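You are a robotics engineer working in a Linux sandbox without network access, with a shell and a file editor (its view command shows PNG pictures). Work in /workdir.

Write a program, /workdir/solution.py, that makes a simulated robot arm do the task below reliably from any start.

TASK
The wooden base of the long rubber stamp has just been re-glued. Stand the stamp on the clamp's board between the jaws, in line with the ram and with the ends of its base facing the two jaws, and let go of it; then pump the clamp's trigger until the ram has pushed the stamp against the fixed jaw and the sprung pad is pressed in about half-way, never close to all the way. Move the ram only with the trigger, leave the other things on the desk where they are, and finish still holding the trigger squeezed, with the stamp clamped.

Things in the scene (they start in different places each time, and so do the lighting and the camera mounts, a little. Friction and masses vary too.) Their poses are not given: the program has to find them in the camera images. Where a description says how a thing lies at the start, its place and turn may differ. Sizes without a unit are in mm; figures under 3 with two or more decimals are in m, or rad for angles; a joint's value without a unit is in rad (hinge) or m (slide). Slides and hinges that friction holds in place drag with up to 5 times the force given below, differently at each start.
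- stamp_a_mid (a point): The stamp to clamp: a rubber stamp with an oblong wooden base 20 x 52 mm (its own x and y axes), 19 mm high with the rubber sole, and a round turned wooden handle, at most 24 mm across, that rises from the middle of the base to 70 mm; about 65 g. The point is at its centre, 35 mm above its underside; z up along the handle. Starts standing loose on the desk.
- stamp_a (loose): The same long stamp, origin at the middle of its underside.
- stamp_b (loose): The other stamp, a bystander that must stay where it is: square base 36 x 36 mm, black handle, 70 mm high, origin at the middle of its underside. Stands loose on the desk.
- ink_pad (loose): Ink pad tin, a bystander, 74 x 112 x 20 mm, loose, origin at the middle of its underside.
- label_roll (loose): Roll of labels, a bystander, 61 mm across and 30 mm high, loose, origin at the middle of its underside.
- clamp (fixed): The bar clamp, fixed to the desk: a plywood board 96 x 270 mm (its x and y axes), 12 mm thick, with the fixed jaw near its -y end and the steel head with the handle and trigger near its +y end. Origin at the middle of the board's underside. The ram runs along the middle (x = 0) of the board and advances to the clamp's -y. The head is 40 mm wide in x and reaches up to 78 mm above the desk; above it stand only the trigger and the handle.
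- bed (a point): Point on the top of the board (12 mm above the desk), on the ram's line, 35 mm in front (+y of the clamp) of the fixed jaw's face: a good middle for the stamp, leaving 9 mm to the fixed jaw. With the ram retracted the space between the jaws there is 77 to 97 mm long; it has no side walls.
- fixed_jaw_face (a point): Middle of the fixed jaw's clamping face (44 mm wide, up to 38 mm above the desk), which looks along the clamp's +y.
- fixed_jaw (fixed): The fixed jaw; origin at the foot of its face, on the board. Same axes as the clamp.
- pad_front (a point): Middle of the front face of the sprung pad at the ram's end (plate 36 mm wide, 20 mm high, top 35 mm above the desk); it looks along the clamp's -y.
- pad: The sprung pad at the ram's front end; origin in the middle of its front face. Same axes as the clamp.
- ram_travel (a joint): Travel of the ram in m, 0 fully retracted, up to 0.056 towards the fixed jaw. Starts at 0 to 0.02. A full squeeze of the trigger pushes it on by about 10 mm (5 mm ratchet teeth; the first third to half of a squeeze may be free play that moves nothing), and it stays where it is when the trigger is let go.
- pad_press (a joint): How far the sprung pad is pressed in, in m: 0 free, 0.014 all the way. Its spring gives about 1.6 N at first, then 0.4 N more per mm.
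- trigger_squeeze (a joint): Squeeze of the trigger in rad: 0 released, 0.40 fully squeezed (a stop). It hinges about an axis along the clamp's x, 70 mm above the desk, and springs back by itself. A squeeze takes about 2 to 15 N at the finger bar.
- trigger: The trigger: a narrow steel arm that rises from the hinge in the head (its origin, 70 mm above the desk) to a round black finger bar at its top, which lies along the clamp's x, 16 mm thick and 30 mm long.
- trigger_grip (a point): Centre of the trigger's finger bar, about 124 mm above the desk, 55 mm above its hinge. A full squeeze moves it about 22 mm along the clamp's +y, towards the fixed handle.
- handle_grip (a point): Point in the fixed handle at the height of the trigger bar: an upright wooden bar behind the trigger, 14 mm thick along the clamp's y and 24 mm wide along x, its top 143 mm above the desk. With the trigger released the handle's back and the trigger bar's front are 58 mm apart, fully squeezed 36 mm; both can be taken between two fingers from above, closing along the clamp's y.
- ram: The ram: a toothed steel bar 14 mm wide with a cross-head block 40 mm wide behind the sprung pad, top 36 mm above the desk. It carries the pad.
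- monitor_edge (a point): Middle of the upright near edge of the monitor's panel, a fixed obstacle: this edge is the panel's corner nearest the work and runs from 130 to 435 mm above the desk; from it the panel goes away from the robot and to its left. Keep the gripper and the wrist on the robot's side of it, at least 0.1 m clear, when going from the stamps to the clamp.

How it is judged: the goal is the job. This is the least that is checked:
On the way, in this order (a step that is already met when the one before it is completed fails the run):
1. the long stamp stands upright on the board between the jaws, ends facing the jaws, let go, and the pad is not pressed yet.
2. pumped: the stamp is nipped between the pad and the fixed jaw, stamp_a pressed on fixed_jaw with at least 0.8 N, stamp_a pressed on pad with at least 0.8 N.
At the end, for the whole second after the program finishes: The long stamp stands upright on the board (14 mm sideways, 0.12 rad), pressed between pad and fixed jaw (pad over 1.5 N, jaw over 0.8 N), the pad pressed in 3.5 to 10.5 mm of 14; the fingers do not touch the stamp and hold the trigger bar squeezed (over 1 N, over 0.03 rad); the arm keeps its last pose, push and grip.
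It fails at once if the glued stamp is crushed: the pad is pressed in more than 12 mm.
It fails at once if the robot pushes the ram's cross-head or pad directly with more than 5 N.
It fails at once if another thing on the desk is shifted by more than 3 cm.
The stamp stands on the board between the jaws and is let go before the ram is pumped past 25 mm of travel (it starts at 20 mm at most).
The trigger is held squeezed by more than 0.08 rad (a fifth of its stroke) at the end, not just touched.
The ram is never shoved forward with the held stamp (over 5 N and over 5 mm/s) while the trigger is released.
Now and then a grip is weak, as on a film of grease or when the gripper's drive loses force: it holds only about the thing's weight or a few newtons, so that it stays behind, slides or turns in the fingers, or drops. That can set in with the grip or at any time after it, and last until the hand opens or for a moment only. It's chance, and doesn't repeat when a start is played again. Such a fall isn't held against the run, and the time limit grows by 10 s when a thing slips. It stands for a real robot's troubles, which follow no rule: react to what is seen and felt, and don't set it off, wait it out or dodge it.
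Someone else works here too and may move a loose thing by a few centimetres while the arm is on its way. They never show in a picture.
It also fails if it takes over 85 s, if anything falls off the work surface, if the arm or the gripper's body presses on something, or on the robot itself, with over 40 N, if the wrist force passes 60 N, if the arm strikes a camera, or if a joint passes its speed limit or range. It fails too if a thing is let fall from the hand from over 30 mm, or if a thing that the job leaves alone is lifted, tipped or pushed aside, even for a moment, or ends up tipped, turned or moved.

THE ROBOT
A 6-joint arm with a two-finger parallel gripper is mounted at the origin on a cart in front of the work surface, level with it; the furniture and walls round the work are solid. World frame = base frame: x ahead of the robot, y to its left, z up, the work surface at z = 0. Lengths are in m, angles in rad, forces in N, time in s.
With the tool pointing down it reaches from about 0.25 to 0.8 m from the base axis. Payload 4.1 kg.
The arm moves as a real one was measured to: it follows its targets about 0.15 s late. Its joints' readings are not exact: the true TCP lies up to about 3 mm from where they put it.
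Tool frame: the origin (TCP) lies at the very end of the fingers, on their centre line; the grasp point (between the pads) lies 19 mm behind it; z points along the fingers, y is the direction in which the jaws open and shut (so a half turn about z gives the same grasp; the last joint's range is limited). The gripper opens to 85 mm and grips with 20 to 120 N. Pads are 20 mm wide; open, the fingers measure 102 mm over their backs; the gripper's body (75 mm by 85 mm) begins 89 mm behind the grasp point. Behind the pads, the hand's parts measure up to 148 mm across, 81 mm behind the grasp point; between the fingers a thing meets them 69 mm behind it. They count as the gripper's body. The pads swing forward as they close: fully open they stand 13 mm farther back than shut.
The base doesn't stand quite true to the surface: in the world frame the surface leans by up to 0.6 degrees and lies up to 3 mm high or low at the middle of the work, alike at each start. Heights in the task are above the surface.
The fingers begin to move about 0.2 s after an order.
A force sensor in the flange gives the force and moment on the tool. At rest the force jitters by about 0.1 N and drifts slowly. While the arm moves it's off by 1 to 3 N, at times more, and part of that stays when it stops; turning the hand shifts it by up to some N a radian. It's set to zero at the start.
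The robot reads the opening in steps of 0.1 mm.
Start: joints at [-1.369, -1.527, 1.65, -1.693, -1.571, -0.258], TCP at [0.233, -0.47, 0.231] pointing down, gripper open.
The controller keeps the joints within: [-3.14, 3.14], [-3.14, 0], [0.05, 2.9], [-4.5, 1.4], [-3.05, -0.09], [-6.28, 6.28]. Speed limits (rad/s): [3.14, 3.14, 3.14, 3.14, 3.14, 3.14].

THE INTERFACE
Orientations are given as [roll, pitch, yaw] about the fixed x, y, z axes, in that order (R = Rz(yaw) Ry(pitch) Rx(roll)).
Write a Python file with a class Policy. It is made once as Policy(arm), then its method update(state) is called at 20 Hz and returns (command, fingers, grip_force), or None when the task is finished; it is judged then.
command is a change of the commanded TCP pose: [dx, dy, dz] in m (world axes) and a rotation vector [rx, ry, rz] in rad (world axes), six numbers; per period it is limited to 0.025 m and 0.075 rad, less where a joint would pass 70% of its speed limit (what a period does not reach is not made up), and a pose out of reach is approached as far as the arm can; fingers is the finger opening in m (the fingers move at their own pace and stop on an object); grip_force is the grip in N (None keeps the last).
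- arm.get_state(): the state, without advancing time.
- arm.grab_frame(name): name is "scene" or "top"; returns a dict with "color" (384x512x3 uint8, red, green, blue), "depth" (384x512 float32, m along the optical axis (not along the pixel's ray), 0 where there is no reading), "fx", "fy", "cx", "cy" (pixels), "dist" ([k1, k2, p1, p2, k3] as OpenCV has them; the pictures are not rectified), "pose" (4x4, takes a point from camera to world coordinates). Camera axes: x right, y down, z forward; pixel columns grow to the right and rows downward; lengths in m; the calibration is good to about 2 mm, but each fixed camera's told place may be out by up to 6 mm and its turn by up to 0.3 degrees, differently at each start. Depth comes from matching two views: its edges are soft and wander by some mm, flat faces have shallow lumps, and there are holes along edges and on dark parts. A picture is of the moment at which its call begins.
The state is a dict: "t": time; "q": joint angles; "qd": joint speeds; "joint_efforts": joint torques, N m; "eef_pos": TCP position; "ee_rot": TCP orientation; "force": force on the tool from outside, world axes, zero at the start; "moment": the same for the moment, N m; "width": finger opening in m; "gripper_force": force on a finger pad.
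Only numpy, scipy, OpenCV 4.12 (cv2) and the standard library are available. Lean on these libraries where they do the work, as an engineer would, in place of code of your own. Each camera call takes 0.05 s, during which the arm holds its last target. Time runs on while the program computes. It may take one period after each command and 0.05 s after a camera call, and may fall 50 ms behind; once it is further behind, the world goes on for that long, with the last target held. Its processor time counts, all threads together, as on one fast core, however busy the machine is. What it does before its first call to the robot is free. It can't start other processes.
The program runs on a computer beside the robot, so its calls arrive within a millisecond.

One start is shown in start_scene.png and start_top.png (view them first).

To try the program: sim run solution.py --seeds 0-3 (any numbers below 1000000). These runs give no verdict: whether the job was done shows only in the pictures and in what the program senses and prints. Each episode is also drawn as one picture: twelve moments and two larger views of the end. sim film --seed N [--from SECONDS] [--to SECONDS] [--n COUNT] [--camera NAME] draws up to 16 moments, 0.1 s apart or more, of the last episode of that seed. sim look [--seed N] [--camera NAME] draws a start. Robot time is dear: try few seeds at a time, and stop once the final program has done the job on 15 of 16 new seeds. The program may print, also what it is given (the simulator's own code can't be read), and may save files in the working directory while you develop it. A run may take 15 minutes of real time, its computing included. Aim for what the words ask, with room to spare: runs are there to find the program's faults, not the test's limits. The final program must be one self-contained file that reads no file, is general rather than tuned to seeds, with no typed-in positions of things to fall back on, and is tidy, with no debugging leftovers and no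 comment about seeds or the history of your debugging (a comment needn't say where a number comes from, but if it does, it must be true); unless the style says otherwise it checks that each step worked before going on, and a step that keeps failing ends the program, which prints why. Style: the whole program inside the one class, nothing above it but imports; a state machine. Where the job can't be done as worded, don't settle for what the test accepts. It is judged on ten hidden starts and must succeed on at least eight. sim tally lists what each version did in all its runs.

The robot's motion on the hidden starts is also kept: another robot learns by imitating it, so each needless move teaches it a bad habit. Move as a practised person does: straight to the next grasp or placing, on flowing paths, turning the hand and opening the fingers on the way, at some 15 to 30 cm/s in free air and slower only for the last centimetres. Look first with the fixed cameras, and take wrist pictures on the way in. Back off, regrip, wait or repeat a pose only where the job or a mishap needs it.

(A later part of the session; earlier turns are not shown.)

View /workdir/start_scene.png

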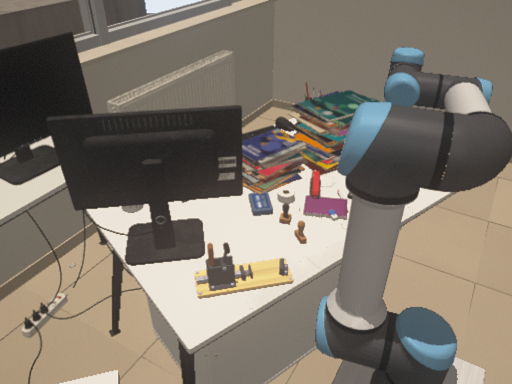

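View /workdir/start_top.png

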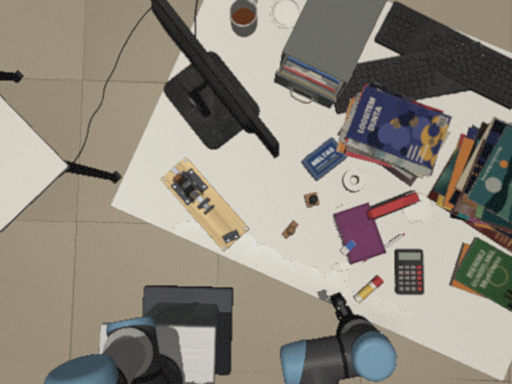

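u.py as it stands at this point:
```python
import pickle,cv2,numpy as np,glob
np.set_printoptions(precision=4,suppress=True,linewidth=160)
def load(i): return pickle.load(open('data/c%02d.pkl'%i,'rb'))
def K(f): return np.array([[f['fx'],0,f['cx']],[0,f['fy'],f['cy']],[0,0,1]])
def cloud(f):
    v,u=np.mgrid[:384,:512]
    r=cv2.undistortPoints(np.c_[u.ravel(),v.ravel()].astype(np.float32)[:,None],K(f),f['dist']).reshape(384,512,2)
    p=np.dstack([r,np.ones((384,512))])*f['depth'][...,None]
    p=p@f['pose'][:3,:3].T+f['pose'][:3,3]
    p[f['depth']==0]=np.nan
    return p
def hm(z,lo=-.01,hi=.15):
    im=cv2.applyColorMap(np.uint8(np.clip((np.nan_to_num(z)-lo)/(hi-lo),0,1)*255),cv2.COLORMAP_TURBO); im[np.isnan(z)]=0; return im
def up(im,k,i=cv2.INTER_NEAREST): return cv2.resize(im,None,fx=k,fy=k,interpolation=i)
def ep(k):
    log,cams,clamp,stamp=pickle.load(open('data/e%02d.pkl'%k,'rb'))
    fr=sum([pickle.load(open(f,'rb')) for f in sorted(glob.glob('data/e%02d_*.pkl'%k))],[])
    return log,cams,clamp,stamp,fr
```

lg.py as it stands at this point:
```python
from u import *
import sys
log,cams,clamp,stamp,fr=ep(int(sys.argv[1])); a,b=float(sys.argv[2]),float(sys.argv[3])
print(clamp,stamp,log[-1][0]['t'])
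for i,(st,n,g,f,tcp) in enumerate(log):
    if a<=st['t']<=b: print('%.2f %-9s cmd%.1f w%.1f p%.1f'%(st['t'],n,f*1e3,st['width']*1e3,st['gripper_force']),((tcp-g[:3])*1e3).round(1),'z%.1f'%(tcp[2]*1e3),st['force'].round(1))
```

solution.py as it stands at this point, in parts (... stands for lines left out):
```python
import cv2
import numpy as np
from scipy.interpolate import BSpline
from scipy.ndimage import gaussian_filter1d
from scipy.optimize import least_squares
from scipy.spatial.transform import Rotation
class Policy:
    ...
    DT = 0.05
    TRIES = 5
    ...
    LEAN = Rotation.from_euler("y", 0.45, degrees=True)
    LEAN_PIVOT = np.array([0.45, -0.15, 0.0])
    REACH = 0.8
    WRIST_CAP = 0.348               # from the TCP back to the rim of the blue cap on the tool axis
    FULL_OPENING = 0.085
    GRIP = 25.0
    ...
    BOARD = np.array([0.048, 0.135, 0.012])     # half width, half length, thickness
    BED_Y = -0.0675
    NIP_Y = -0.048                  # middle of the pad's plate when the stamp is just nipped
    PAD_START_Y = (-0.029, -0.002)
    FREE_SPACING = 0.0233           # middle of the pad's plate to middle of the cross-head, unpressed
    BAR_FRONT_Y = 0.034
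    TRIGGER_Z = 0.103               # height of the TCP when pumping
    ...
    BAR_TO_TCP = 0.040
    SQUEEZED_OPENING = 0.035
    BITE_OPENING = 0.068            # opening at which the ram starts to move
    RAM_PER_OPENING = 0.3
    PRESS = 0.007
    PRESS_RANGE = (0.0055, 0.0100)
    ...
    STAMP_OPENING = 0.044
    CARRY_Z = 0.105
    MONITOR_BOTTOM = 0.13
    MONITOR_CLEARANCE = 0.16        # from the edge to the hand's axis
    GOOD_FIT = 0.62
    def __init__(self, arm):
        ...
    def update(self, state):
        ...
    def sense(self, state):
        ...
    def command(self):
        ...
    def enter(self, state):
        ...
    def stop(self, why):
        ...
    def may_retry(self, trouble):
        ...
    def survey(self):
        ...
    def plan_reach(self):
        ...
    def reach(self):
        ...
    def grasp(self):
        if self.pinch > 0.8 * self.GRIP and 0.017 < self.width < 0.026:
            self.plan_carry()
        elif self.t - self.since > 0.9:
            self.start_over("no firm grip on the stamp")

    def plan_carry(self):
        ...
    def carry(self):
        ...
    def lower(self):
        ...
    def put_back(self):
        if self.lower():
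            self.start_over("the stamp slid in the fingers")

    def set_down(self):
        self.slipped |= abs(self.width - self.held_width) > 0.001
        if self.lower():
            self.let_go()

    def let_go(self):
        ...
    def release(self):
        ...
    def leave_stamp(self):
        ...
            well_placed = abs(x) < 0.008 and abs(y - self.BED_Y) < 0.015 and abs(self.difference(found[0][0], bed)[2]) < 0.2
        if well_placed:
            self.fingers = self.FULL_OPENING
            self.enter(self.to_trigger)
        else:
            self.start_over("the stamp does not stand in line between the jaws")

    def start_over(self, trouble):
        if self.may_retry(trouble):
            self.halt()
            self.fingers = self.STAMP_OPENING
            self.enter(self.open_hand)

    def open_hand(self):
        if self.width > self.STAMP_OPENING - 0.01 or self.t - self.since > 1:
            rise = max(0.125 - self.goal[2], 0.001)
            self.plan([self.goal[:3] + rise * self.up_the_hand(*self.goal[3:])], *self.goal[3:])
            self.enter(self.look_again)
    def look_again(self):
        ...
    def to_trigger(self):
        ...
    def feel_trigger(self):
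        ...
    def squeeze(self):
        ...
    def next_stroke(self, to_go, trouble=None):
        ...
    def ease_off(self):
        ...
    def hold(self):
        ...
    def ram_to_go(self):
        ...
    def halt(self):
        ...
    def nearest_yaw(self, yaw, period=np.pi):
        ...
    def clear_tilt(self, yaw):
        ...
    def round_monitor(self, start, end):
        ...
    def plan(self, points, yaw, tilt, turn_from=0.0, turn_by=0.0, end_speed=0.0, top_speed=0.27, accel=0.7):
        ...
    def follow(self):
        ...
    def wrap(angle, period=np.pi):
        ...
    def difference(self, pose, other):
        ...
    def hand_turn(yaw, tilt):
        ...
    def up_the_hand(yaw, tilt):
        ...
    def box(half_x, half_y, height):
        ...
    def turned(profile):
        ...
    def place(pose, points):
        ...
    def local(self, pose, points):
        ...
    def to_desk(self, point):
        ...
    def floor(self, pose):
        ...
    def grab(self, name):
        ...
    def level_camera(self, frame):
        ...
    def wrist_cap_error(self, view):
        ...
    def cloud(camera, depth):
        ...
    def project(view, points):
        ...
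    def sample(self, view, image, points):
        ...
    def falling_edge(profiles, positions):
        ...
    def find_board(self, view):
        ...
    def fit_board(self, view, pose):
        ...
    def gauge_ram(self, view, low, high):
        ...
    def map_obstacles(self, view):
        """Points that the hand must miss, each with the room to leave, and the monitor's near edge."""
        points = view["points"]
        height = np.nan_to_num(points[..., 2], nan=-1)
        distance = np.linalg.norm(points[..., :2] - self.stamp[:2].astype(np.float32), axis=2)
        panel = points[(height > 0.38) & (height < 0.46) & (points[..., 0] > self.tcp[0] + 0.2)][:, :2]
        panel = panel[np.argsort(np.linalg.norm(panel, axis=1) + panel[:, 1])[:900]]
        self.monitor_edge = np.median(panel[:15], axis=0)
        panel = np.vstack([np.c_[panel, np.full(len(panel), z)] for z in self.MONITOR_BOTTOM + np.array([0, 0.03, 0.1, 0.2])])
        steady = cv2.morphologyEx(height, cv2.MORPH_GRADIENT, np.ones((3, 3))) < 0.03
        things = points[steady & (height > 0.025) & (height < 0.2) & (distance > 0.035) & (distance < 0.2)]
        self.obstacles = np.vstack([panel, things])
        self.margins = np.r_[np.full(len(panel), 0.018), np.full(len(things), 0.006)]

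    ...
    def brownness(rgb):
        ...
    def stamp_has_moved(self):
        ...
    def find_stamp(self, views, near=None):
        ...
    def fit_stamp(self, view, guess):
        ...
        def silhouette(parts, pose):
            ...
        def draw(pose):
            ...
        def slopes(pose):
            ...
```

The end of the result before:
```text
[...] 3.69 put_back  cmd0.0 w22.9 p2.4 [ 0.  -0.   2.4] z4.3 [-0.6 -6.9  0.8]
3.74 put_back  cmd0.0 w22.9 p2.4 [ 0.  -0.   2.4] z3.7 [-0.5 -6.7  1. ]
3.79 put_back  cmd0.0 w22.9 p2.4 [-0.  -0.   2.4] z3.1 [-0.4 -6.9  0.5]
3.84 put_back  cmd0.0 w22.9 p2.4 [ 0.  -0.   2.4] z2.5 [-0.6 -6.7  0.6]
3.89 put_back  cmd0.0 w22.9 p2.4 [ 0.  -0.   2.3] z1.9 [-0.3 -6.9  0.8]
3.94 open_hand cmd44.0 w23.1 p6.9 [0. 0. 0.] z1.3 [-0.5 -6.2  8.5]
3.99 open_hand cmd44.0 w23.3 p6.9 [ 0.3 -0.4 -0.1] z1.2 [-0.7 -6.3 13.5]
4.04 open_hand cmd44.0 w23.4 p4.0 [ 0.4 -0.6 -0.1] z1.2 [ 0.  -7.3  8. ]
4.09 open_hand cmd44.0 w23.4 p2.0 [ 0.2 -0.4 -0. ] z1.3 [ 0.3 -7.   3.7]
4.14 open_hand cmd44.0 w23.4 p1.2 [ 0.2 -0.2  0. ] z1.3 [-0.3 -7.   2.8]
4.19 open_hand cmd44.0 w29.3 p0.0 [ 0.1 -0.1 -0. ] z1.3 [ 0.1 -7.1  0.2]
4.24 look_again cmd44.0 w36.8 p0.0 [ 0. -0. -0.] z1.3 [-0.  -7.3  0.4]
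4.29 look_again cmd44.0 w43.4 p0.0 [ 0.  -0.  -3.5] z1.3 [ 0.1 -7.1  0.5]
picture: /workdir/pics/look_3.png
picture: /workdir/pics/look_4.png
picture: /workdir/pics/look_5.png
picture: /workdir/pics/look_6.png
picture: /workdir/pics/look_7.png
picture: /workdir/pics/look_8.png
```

```bash
cd /workdir; python3 -c "
import cv2,numpy as np
cv2.imwrite('pics/z.png',np.hstack([cv2.imread('pics/look_%d.png'%k)[100:280,150:370] for k in range(3,9)]))"
```

View /workdir/pics/z.png

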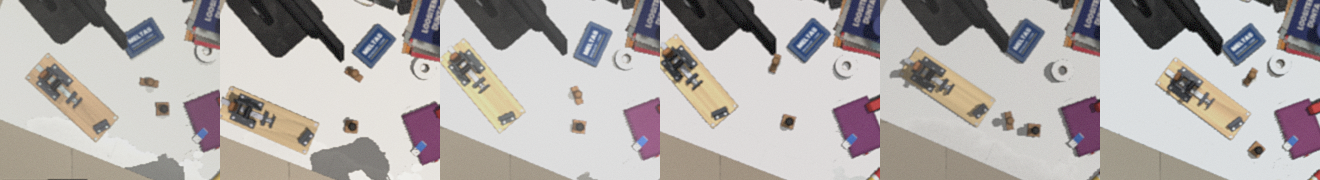

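```bash
cd /workdir; python3 - <<'E'
s=open('solution.py').read()
s=s.replace("panel = panel[np.argsort(np.linalg.norm(panel, axis=1) + panel[:, 1])[:900]]","panel = panel[np.argsort(panel[:, 0])[:900]]")
s=s.replace("""        if self.pinch > 0.8 * self.GRIP and 0.017 < self.width < 0.026:
            self.plan_carry()
        elif self.t - self.since > 0.9:
            self.start_over("no firm grip on the stamp")
""","""        on_stamp = 0.017 < self.width < 0.026
        if on_stamp and self.pinch > 0.8 * self.GRIP:
            self.plan_carry()
        elif self.t - self.since > 0.7:
            if on_stamp:
                self.start_over("the grip is weak", self.regrip)
            else:
                self.start_over("the fingers missed the stamp")
""")
s=s.replace("""        if self.lower():
            self.start_over("the stamp slid in the fingers")
""","""        if self.lower() or self.tcp[2] < self.picked_at[2] + 0.001:
            barely_slid = self.tcp[2] < self.picked_at[2] + 0.012
            self.start_over("the grip gave way", self.regrip if barely_slid else self.open_hand)

    def regrip(self):
        if self.width > self.STAMP_OPENING - 0.014:
            grasp = np.r_[self.goal[:2], self.floor(self.stamp) + self.grasp_z]
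            self.plan([grasp], *self.goal[3:])
            self.enter(self.reach)
        elif self.t - self.since > 2:
            self.stop("Giving up: the fingers do not open.")
""")
s=s.replace("""    def start_over(self, trouble):
        if self.may_retry(trouble):
            self.halt()
            self.fingers = self.STAMP_OPENING
            self.enter(self.open_hand)
""","""    def start_over(self, trouble, state=None):
        if self.may_retry(trouble):
            self.halt()
            self.fingers = self.STAMP_OPENING
            self.enter(state or self.open_hand)
""")
open('solution.py','w').write(s)
E
sim run dev.py --seeds 14,28,30,31
```

```text
seed 14: ran (14.48 s, 0.13 s of it while the program computed)
  peaks (forces smoothed over 0.04 s; joint_speed as a share of its limit): {'wrist_N': 26.65, 'joint_speed': 0.57}
  printed:
    episode 8554
    Clamped: the pad is pressed in 6.7 mm and the trigger is held.
    [pad -13.8 press 2.7 w85.4 p0.0] reach@0.2 . . . . . . . grasp@2.6 carry@3.0 set_down@5.6 [dz -0.9 w18.2 tilt0.38] release@6.0 leave_stamp@6.3 [bed [ -3.1 -66. ] 0.02 sc0.75] to_trigger@7.1 feel_trigger@8.7 squeeze@9.2 [y 76.5] [pad -23.6 press 3.3 w35.8 p9.9] ease_off@9.6 squeeze@10.1 [pad -34.8 press -0.9 w35.8 p9.4] ease_off@10.7 squeeze@11.1 [pad -44.2 press -1.3 w35.8 p9.5] ease_off@11.7 squeeze@12.2 [pad -46.6 press 6.7 w35.8 p11.5] hold@12.8 [pad -46.6 press 6.7 w35.4 p14.7]
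seed 28: ran (14.38 s, 0.18 s of it while the program computed)
  peaks (forces smoothed over 0.04 s; joint_speed as a share of its limit): {'wrist_N': 18.01, 'joint_speed': 0.57}
  printed:
    episode 1840
    Clamped: the pad is pressed in 6.9 mm and the trigger is held.
    [pad -17.2 press 1.5 w85.4 p0.0] reach@0.2 . . . . . . . grasp@2.7 carry@3.1 set_down@5.4 [dz -0.9 w17.9 tilt-0.62] release@5.8 leave_stamp@6.1 [bed [ -2.7 -67.1] 0.04 sc0.73] to_trigger@6.9 feel_trigger@8.5 squeeze@9.0 [y 75.0] [pad -25.8 press 0.5 w35.4 p14.0] ease_off@9.5 squeeze@9.9 [pad -36.0 press 0.3 w35.8 p9.7] ease_off@10.5 squeeze@11.0 [pad -46.0 press 0.3 w35.8 p9.9] ease_off@11.6 squeeze@12.0 [pad -47.8 press 6.7 w39.2 p5.1] hold@12.6 [pad -47.8 press 6.9 w39.2 p5.1]
seed 30: ran (14.52 s, 0.17 s of it while the program computed)
  peaks (forces smoothed over 0.04 s; joint_speed as a share of its limit): {'wrist_N': 22.06, 'joint_speed': 0.51}
  printed:
    episode 55255
    Clamped: the pad is pressed in 6.5 mm and the trigger is held.
    [pad -12.6 press 0.9 w85.4 p0.0] reach@0.3 . . . . . . . grasp@2.5 carry@2.9 set_down@4.9 [dz -0.1 w21.9 tilt0.00] release@5.3 leave_stamp@5.6 [bed [ -1.5 -67.1] 0.01 sc0.87] to_trigger@6.4 feel_trigger@7.9 squeeze@8.3 [y 72.0] [pad -21.2 press 0.3 w36.3 p12.4] ease_off@8.8 squeeze@9.2 [pad -32.0 press -0.5 w35.8 p10.2] ease_off@9.8 squeeze@10.3 [pad -41.8 press -0.1 w35.8 p10.3] ease_off@10.9 squeeze@11.3 [pad -49.0 press 2.7 w35.8 p11.8] ease_off@11.9 squeeze@12.4 [pad -49.0 press 6.1 w54.0 p6.8] hold@12.9 [pad -49.0 press 6.5 w53.8 p6.8]
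seed 31: ran (13.25 s, 0.15 s of it while the program computed)
  peaks (forces smoothed over 0.04 s; joint_speed as a share of its limit): {'wrist_N': 16.24, 'joint_speed': 0.5}; upsets: ['stamp_a was moved 18 mm at 1.3 s']
  printed:
    episode 30666
    1.6 s: the stamp has been moved; trying again.
    Clamped: the pad is pressed in 8.1 mm and the trigger is held.
    [pad -24.6 press 0.1 w85.4 p0.0] reach@0.2 . . . . . reach@1.6 . . grasp@2.6 carry@3.0 set_down@5.5 [dz -0.5 w21.9 tilt0.00] release@5.8 leave_stamp@6.2 [bed None] to_trigger@7.0 feel_trigger@8.5 squeeze@9.2 [y 79.5] [pad -34.0 press 1.7 w36.3 p10.4] ease_off@9.5 squeeze@9.9 [pad -44.2 press 0.3 w35.6 p7.7] ease_off@10.6 squeeze@11.0 [pad -47.0 press 7.5 w35.8 p8.9] hold@11.6 [pad -46.8 press 8.1 w35.4 p14.0]
seed 14 drawn, picture: /workdir/pics/film_46_14.png
seed 28 drawn, picture: /workdir/pics/film_46_28.png
seed 30 drawn, picture: /workdir/pics/film_46_30.png
seed 31 drawn, picture: /workdir/pics/film_46_31.png
4 run
```

```bash
cd /workdir; sim film --seed 28 --from 1.5 --to 7.5 --n 16; cat > gv.py <<'E'
from u import *
import sys
from solution import Policy
rows=[]
y,x=np.meshgrid(np.arange(-.13,.02,.0005),np.arange(-.04,.07,.0005))
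for k in sys.argv[1:]:
    log,cams,clamp,stamp,fr=ep(int(k)); P=Policy(None); P.clamp=clamp; ims=[]
    for n,sn,st,f in fr:
        v=dict(cams[n],rgb=f['color']/cams[n]['white'],points=P.cloud(cams[n],f['depth']))
        if sn=='leave_stamp':
            p,s=P.fit_stamp(v,P.place(clamp,[0,P.BED_Y,0])[:2]); d=P.dbg; print(k,P.local(clamp,np.r_[p[:2],0])*1e3,P.wrap(p[2]-clamp[2]),s)
            c=P.project(v,np.r_[p[:2],.04]); a=cv2.resize(cv2.getRectSubPix(f['color'],(48,48),tuple(map(float,c)))[...,::-1],(220,220),interpolation=cv2.INTER_CUBIC)
            ims+=[a,cv2.resize(np.uint8(np.dstack([d[0],d[0],d[1]])*255),(220,220))]
        if sn in('squeeze','hold'):
            ims.append(cv2.remap(f['color'],P.project(v,P.place(clamp,np.dstack([x,y,x*0+.035]))),None,cv2.INTER_CUBIC)[:220,:,::-1])
    ims=ims[:2]+[ims[2]]+ims[-3:]
    rows.append(np.hstack(ims))
cv2.imwrite('pics/z.png',np.vstack(rows))
E
python3 gv.py 8554 1840 55255 30666 1
```

View /workdir/pics/z.png

```text
picture: /workdir/pics/part_0_28.png
8554 [ -3.0808 -66.0979   0.    ] 0.02282392342757289 0.7520784
1840 [ -2.4968 -67.1048   0.    ] 0.023622207057784728 0.7131067
55255 [ -1.6473 -67.186    0.    ] 0.013580448361736774 0.8701336
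30666 [ -1.1287 -69.4701   0.    ] -0.14768840019902418 0.55172986
1 [ -3.353 -68.851   0.   ] -0.02721048167894491 0.8459431
```

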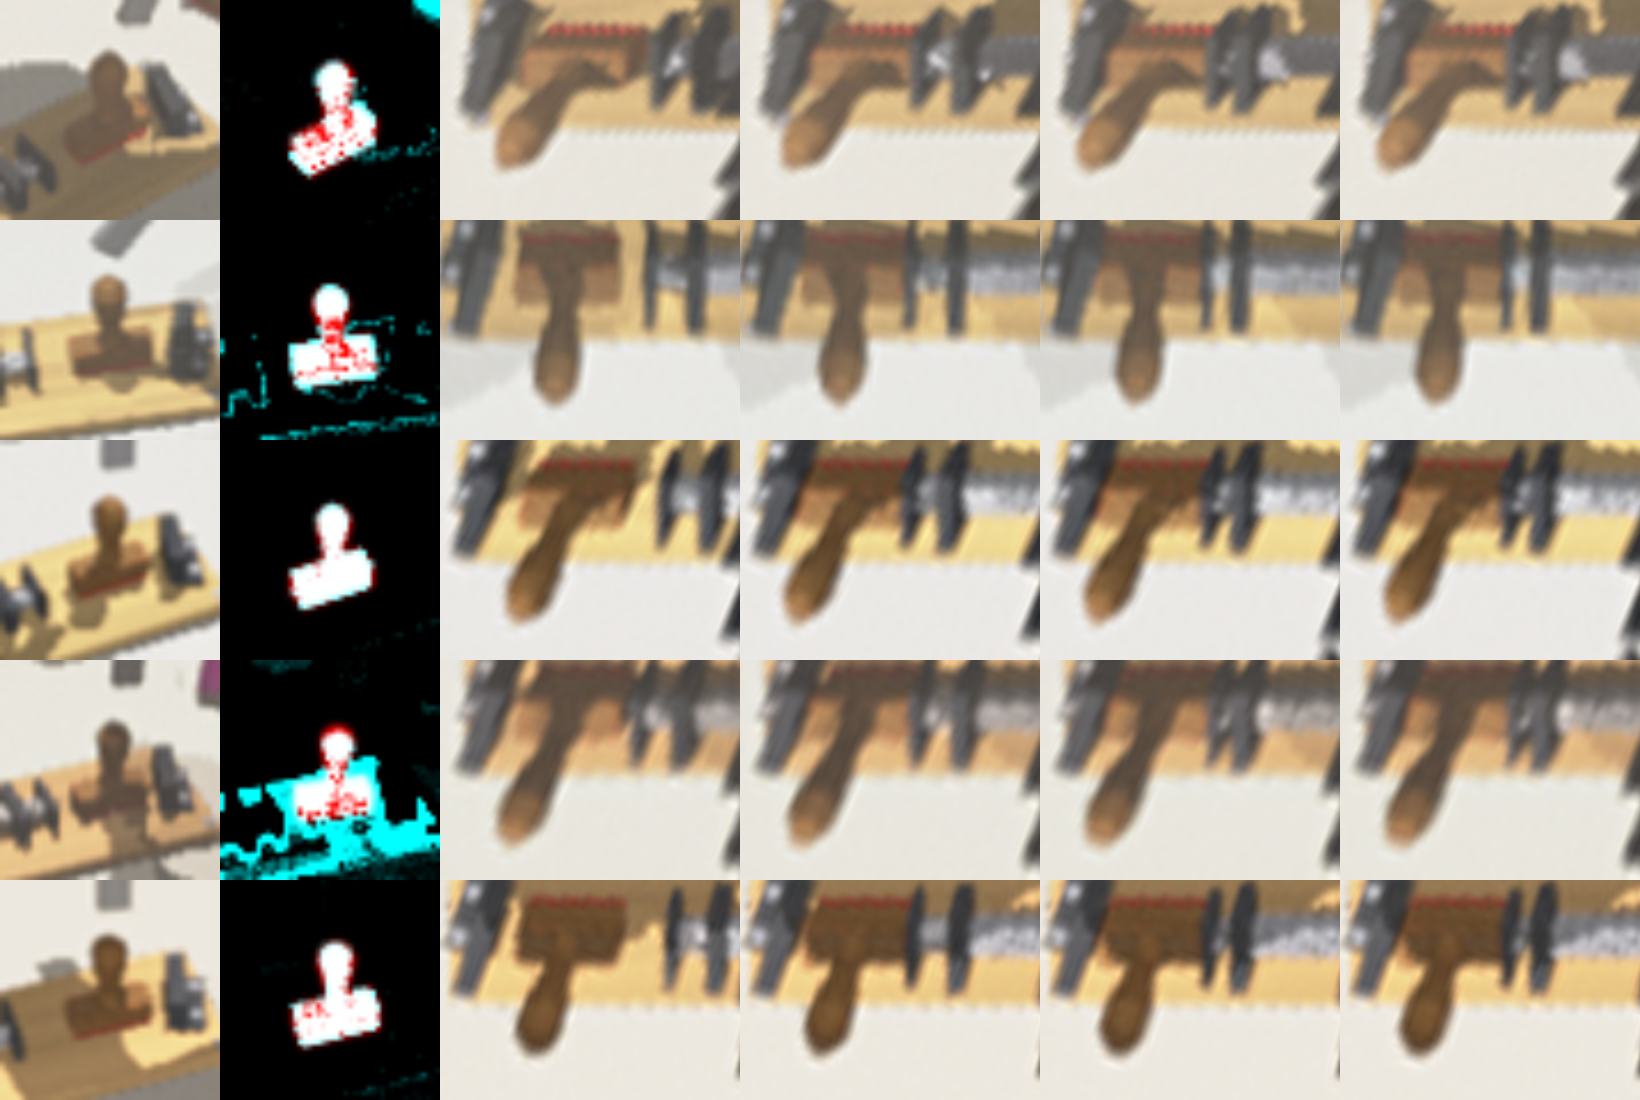

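View /workdir/pics/part_0_28.png

```bash
cd /workdir; python3 lg.py 1840 0 9.6 | awk 'NR%2'; python3 lg.py 30666 8.4 9.7
```

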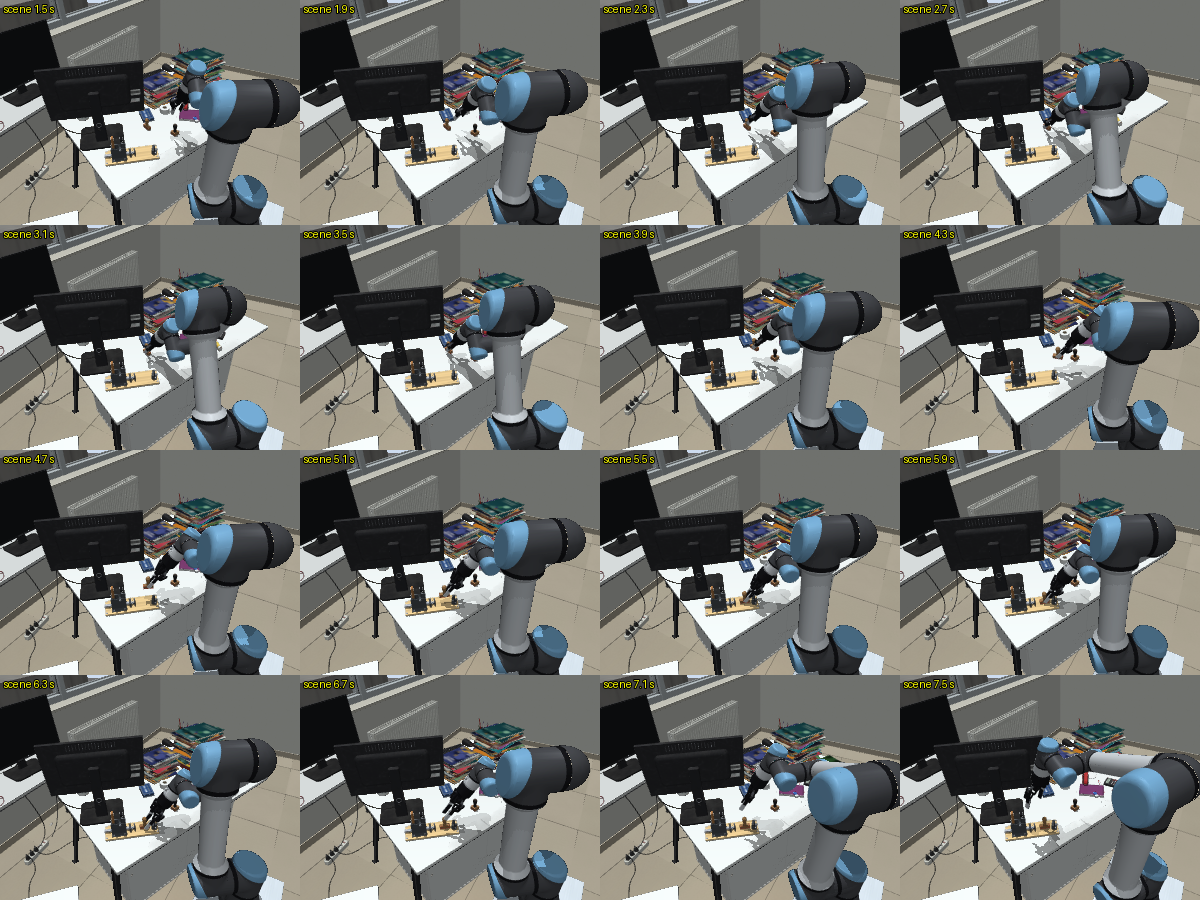

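```text
[ 0.5602 -0.0918  5.4049] [ 0.6057 -0.3185  1.2158] 12.9833
0.28 reach     cmd44.0 w85.4 p0.0 [-4.1 -2.6  1.3] z229.5 [-0.4 -0.1 -0.1]
0.43 reach     cmd44.0 w85.4 p0.0 [-15.8 -10.    5. ] z228.8 [-0.6 -0.  -0.2]
0.53 reach     cmd44.0 w72.0 p0.0 [-26.6 -16.8   8.5] z226.7 [-1.8 -0.8 -0.2]
0.68 reach     cmd44.0 w49.5 p0.0 [-40.9 -25.7  13.2] z220.9 [-1.3 -0.7 -0.2]
0.78 reach     cmd44.0 w44.0 p0.0 [-45.1 -28.9  14.8] z215.1 [-0.6 -1.9  1.1]
0.93 reach     cmd44.0 w44.0 p0.0 [-45.3 -28.3  15. ] z204.2 [1.  0.8 0.2]
1.03 reach     cmd44.0 w44.0 p0.0 [-46.3 -29.6  15.8] z197.5 [-0.7  0.2  0.9]
1.13 reach     cmd44.0 w44.0 p0.0 [-54.9 -34.4  18.9] z188.9 [0.4 0.4 0.5]
1.28 reach     cmd44.0 w44.0 p0.0 [-47.  -28.9  16.8] z178.6 [-1.1 -1.   1.2]
1.38 reach     cmd44.0 w44.0 p0.0 [-44.7 -27.8  16.5] z169.9 [-1.4  0.9  0.2]
1.53 reach     cmd44.0 w44.0 p0.0 [-45.3 -26.2  17.3] z157.2 [-2.5  0.8  0.2]
1.63 reach     cmd44.0 w44.0 p0.0 [-46.1 -26.3  19.9] z149.8 [-2.   1.7  1. ]
1.73 reach     cmd44.0 w44.0 p0.0 [-46.  -22.9  23.3] z139.3 [-1.7  1.2 -0.6]
1.88 reach     cmd44.0 w44.0 p0.0 [-26.   -8.2  18.9] z126.2 [-2.1  0.2  1. ]
1.98 reach     cmd44.0 w44.0 p0.0 [-19.7   0.8  22.3] z116.3 [-1.   1.5  0.7]
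2.13 reach     cmd44.0 w44.0 p0.0 [-25.3   8.3  36.6] z100.6 [-2.   2.1  0.8]
2.23 reach     cmd44.0 w44.0 p0.0 [-26.3   9.1  40.4] z85.4 [-2.6  0.7  1.5]
2.33 reach     cmd44.0 w44.0 p0.0 [-21.3   7.4  32.7] z64.3 [-1.7  1.4  0.3]
2.43 reach     cmd44.0 w44.0 p0.0 [-15.5   5.4  23.5] z46.0 [-0.4  1.3 -0.8]
2.53 reach     cmd44.0 w44.0 p0.0 [-10.8   3.9  16.1] z32.6 [-2.   0.9 -0.2]
2.63 reach     cmd44.0 w44.0 p0.0 [-6.9  2.5 10.2] z23.3 [-1.3  1.8  0.6]
2.73 grasp     cmd0.0 w44.0 p0.0 [-3.3  1.2  4.7] z17.1 [-1.5  1.1  0.7]
2.83 grasp     cmd0.0 w44.0 p0.0 [-1.1  0.4  1.5] z13.9 [-1.4  1.7  0.6]
2.93 grasp     cmd0.0 w38.0 p0.0 [-0.3  0.1  0.3] z12.7 [-1.7  1.5  0.3]
3.03 grasp     cmd0.0 w23.1 p0.2 [-0.1  0.   0.1] z12.4 [-1.6  1.7  0.6]
3.13 carry     cmd0.0 w17.9 p27.0 [ 2.1 -0.8 -2.8] z12.6 [-2.2  1.8  2.2]
3.23 carry     cmd0.0 w17.9 p26.8 [  7.2  -2.7 -10.9] z13.0 [-1.3  1.6 -1. ]
3.33 carry     cmd0.0 w17.9 p26.8 [ 13.7  -5.  -21. ] z17.0 [-0.4  1.5 -1.1]
3.43 carry     cmd0.0 w17.9 p26.8 [ 20.9  -7.7 -31.7] z26.2 [-1.   1.6 -1.6]
3.53 carry     cmd0.0 w17.9 p26.8 [ 24.7  -9.3 -37.3] z40.9 [ 0.5  1.2 -2.2]
3.63 carry     cmd0.0 w17.9 p26.8 [ 24.7 -11.2 -32.4] z60.0 [-1.3  2.  -0.7]
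3.73 carry     cmd0.0 w17.9 p26.8 [ 30.4 -20.7 -23.3] z78.1 [-0.5  0.7 -0.4]
3.83 carry     cmd0.0 w17.9 p26.8 [ 33.8 -28.8 -12.9] z91.6 [-0.5  1.4 -0.5]
3.93 carry     cmd0.0 w17.9 p26.8 [ 31.3 -30.2  -5.4] z99.6 [-1.2  0.2 -0.5]
4.03 carry     cmd0.0 w17.9 p26.8 [ 27.4 -30.1  -2.2] z102.8 [-2.1  1.3 -1.2]
4.13 carry     cmd0.0 w17.9 p26.8 [ 22.7 -31.9  -1.3] z103.7 [-1.8  0.9 -0.4]
4.23 carry     cmd0.0 w17.9 p26.8 [ 12.4 -31.9  -1.1] z103.9 [-4.   0.7 -1.1]
4.33 carry     cmd0.0 w17.9 p26.8 [ -3.6 -27.6  -0.8] z104.2 [-2.8 -0.8 -1.2]
4.43 carry     cmd0.0 w17.9 p26.8 [-17.8 -27.9  -0.5] z104.5 [-3.  -0.3 -1.3]
4.53 carry     cmd0.0 w17.9 p26.8 [-21.8 -26.2  -0.1] z104.9 [-3.3  0.   0.2]
4.63 carry     cmd0.0 w17.9 p26.8 [-13.4 -27.5   0.1] z105.0 [-2.2 -0.2 -0.5]
4.73 carry     cmd0.0 w17.9 p26.8 [ -4.9 -22.5   5.9] z105.0 [-1.8  0.4  0.2]
4.83 carry     cmd0.0 w17.9 p26.8 [ -1.3 -12.7  19.6] z103.2 [-0.8  0.3  1. ]
4.93 carry     cmd0.0 w17.9 p26.8 [-0.2 -4.7 32.5] z95.5 [-1.9  1.4  0.5]
5.03 carry     cmd0.0 w17.9 p26.8 [ 0.2 -1.6 32.6] z80.2 [-1.7  0.5  0.1]
5.13 carry     cmd0.0 w17.9 p26.8 [ 0.1 -0.5 25.3] z62.6 [-2.6  0.3 -1.2]
5.23 carry     cmd0.0 w17.9 p26.8 [ 0.  -0.2 17.8] z48.3 [-1.4  1.7  0.2]
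5.33 carry     cmd0.0 w17.9 p26.8 [-0.1 -0.  11.3] z38.0 [-1.4  0.5 -0.5]
5.43 set_down  cmd0.0 w17.9 p26.8 [-0.1  0.   5.4] z31.2 [-1.9  0.5 -0.2]
5.53 set_down  cmd0.0 w17.9 p26.8 [-0.1  0.   3.2] z27.7 [-1.4  0.2  0. ]
5.63 set_down  cmd0.0 w17.9 p26.8 [-0.1  0.   2.5] z25.9 [-1.7  0.5 -0.1]
5.73 set_down  cmd0.0 w17.9 p26.8 [-0.1  0.   2.3] z24.5 [-1.9  0.3  0.1]
5.83 release   cmd44.0 w17.9 p27.6 [0. 0. 0.] z23.5 [-3.9  0.5 10.1]
5.93 release   cmd44.0 w17.9 p27.8 [ 0.5 -0.1 -0. ] z23.4 [-3.9  1.9 12.2]
6.03 release   cmd44.0 w17.9 p27.0 [ 0.3 -0.   0.1] z23.6 [-0.6  0.8  3.6]
6.13 leave_stamp cmd44.0 w31.3 p0.0 [ 0. -0. -0.] z23.4 [-1.7  0.2  0.6]
6.23 leave_stamp cmd44.0 w43.8 p0.0 [-0.   0.  -7.9] z23.5 [-1.7  0.1  0.4]
6.33 leave_stamp cmd44.0 w44.0 p0.0 [ -0.1   0.1 -19.4] z26.0 [-1.5  0.7 -1.2]
6.43 leave_stamp cmd44.0 w44.0 p0.0 [ -0.1   0.1 -32.2] z34.1 [-1.7  0.8 -0.5]
6.53 leave_stamp cmd44.0 w44.0 p0.0 [ -0.   -0.  -44.3] z48.6 [-2.5  0.2 -0.7]
6.63 leave_stamp cmd44.0 w44.0 p0.0 [  0.2  -0.3 -48.9] z69.7 [-0.5  0.4 -0.8]
6.73 leave_stamp cmd44.0 w44.0 p0.0 [  0.2  -0.9 -43.2] z94.6 [-0.4 -0.5 -0.3]
6.83 leave_stamp cmd44.0 w44.0 p0.0 [ -2.9  -3.5 -33.9] z117.9 [-0.4 -1.  -0.1]
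6.98 to_trigger cmd85.0 w44.0 p0.0 [-10.4  -8.9 -22.4] z143.1 [-1.6  1.2  0.7]
7.08 to_trigger cmd85.0 w44.0 p0.0 [-14.7 -12.1 -18.1] z153.0 [-2.1 -0.7 -0.9]
7.18 to_trigger cmd85.0 w49.9 p0.0 [-15.3 -12.7 -11.9] z163.0 [-2.2  1.7  1. ]
7.28 to_trigger cmd85.0 w65.0 p0.0 [-15.6 -12.8  -7.9] z169.5 [-1.2  1.9  1.4]
7.38 to_trigger cmd85.0 w79.9 p0.0 [-15.9 -13.   -5.3] z173.8 [-2.1  1.5  1.2]
7.48 to_trigger cmd85.0 w85.0 p0.0 [-16.2 -13.4  -3.4] z176.7 [-1.1  1.  -0.5]
7.58 to_trigger cmd85.0 w85.0 p0.0 [-16.8 -14.   -2.1] z178.7 [-1.7  0.6  0.7]
7.68 to_trigger cmd85.0 w85.0 p0.0 [-17.8 -15.   -0.9] z179.9 [-1.4  1.6  1.3]
7.78 to_trigger cmd85.0 w85.0 p0.0 [-19.8 -16.7   0.8] z180.7 [-0.9  0.3  0.7]
7.88 to_trigger cmd85.0 w85.0 p0.0 [-22.7 -19.2   5.3] z180.7 [-1.3 -0.3  0.7]
7.98 to_trigger cmd85.0 w85.0 p0.0 [-17.7 -15.2  12.8] z179.1 [-0.3  0.1  0.9]
8.08 to_trigger cmd85.0 w85.0 p0.0 [-7.5 -6.8 21.8] z173.8 [0.3 0.8 1.3]
8.18 to_trigger cmd85.0 w85.0 p0.0 [-2.  -2.2 30.9] z164.0 [-0.1  0.1  0.9]
8.28 to_trigger cmd85.0 w85.0 p0.0 [-0.5 -0.8 29.7] z149.1 [-0.2  0.5  1.2]
8.38 to_trigger cmd85.0 w85.0 p0.0 [-1.5 -1.4 22.5] z133.0 [ 0.4  0.7 -0.3]
8.48 to_trigger cmd85.0 w85.0 p0.0 [-3.  -2.5 15.2] z120.2 [ 0.1 -0.5 -0.4]
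8.58 feel_trigger cmd82.0 w85.0 p0.0 [-2.8 -2.3  8.3] z111.3 [ 1.   0.1 -0.6]
8.68 feel_trigger cmd76.0 w85.0 p0.0 [-1.2 -0.9  2.9] z105.9 [-0.2 -0.2 -0.1]
8.78 feel_trigger cmd70.0 w85.0 p0.0 [-0.4 -0.3  0.8] z103.8 [-0.  -0.1  0.3]
8.88 feel_trigger cmd64.0 w79.1 p0.0 [-0.1 -0.1  0.2] z103.2 [-0.3 -0.1  0.7]
8.98 feel_trigger cmd58.0 w73.1 p0.0 [-0. -0.  0.] z103.0 [ 0.  -0.   0.3]
9.08 squeeze   cmd35.0 w67.2 p0.8 [-3.1 -2.7  0.1] z103.1 [-1.6 -0.9  2.1]
9.18 squeeze   cmd35.0 w61.3 p5.9 [-2.  -2.2  0.4] z103.4 [-10.4  -5.2  11.4]
9.28 squeeze   cmd35.0 w52.3 p5.3 [-0.8 -1.5  0.6] z103.6 [-9.4 -7.7  9.9]
9.38 squeeze   cmd35.0 w37.3 p12.5 [-0.3 -1.1  0.6] z103.6 [ 3.5  3.6 16.4]
9.53 ease_off  cmd85.0 w35.4 p14.4 [ 0.6 -0.3  0.9] z103.9 [ 2.2 -1.3  7.6]
[ 0.5046 -0.2767  5.6422] [ 0.567  -0.3928  1.0121] 11.9
8.40 to_trigger cmd85.0 w85.0 p0.0 [-2.1 -2.8 16.7] z122.7 [-1.  -0.  -0.4]
8.45 to_trigger cmd85.0 w85.0 p0.0 [-2.5 -3.4 13.5] z117.4 [-1.2  0.2 -0. ]
8.50 feel_trigger cmd85.0 w85.0 p0.0 [-2.4 -3.2  9.9] z113.0 [-2.   0.1  0.4]
8.55 feel_trigger cmd82.0 w85.0 p0.0 [-1.8 -2.4  6.5] z109.5 [-1.7  0.3 -0.3]
8.60 feel_trigger cmd79.0 w85.0 p0.0 [-1.2 -1.5  3.8] z106.8 [-0.7  0.1  0.3]
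8.65 feel_trigger cmd76.0 w85.0 p0.0 [-0.7 -0.8  2.1] z105.1 [-1.   0.6 -0.5]
8.70 feel_trigger cmd73.0 w85.0 p0.0 [-0.4 -0.4  1. ] z104.0 [-0.9  0.1 -0.1]
8.75 feel_trigger cmd70.0 w85.0 p0.0 [-0.2 -0.2  0.5] z103.5 [-1.2 -0.1  0.2]
8.80 feel_trigger cmd67.0 w82.1 p0.0 [-0.1 -0.1  0.2] z103.2 [-1.4  0.7 -0.1]
8.85 feel_trigger cmd64.0 w79.1 p0.0 [-0.1 -0.   0.1] z103.1 [-1.3  0.6  0.1]
8.90 feel_trigger cmd61.0 w76.1 p0.0 [-0.  -0.   0.1] z103.1 [-1.1  0.4  0.3]
8.95 feel_trigger cmd58.0 w73.1 p0.0 [-0. -0.  0.] z103.0 [-1.   0.2  0.3]
9.00 feel_trigger cmd55.0 w70.2 p0.0 [ 0. -0.  0.] z103.0 [-1.3  0.3  0.1]
9.05 feel_trigger cmd52.0 w67.2 p0.0 [-0.  0. -0.] z103.0 [-1.4  0.3  0.4]
9.10 feel_trigger cmd49.0 w64.2 p0.0 [ 0.  0. -0.] z103.0 [-1.3  0.5  0.2]
9.15 squeeze   cmd35.0 w61.2 p0.7 [-5.1 -6.9  0.1] z103.1 [-2.2 -1.1  1.2]
9.20 squeeze   cmd35.0 w58.2 p2.9 [-5.2 -7.2  0.2] z103.2 [-6.  -3.8  4.5]
9.25 squeeze   cmd35.0 w55.3 p5.8 [-4.6 -6.8  0.5] z103.5 [-10.4  -7.6   9.3]
9.30 squeeze   cmd35.0 w52.3 p5.0 [-2.9 -4.9  0.7] z103.7 [-7.  -6.9  8.2]
9.35 squeeze   cmd35.0 w49.3 p4.3 [-1.6 -3.2  0.7] z103.7 [-5.5 -6.4  6.7]
9.40 squeeze   cmd35.0 w43.2 p4.1 [-0.9 -2.3  0.7] z103.7 [-6.6 -8.   6.6]
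9.45 ease_off  cmd85.0 w36.3 p10.4 [-0.1 -1.2  0.9] z103.9 [3.4 8.6 9.6]
9.55 ease_off  cmd85.0 w35.4 p14.3 [ 0.4 -0.6  1. ] z104.0 [-3.  -0.3 11.6]
9.60 ease_off  cmd85.0 w35.4 p14.2 [ 0.4 -0.6  1. ] z104.0 [-3.2 -0.7 11.6]
9.65 ease_off  cmd85.0 w35.4 p14.2 [ 0.4 -0.6  1. ] z104.0 [-3.5 -0.5 11.4]
9.70 ease_off  cmd85.0 w35.4 p14.2 [ 0.4 -0.6  1. ] z104.0 [-3.7 -0.8 11.4]
```

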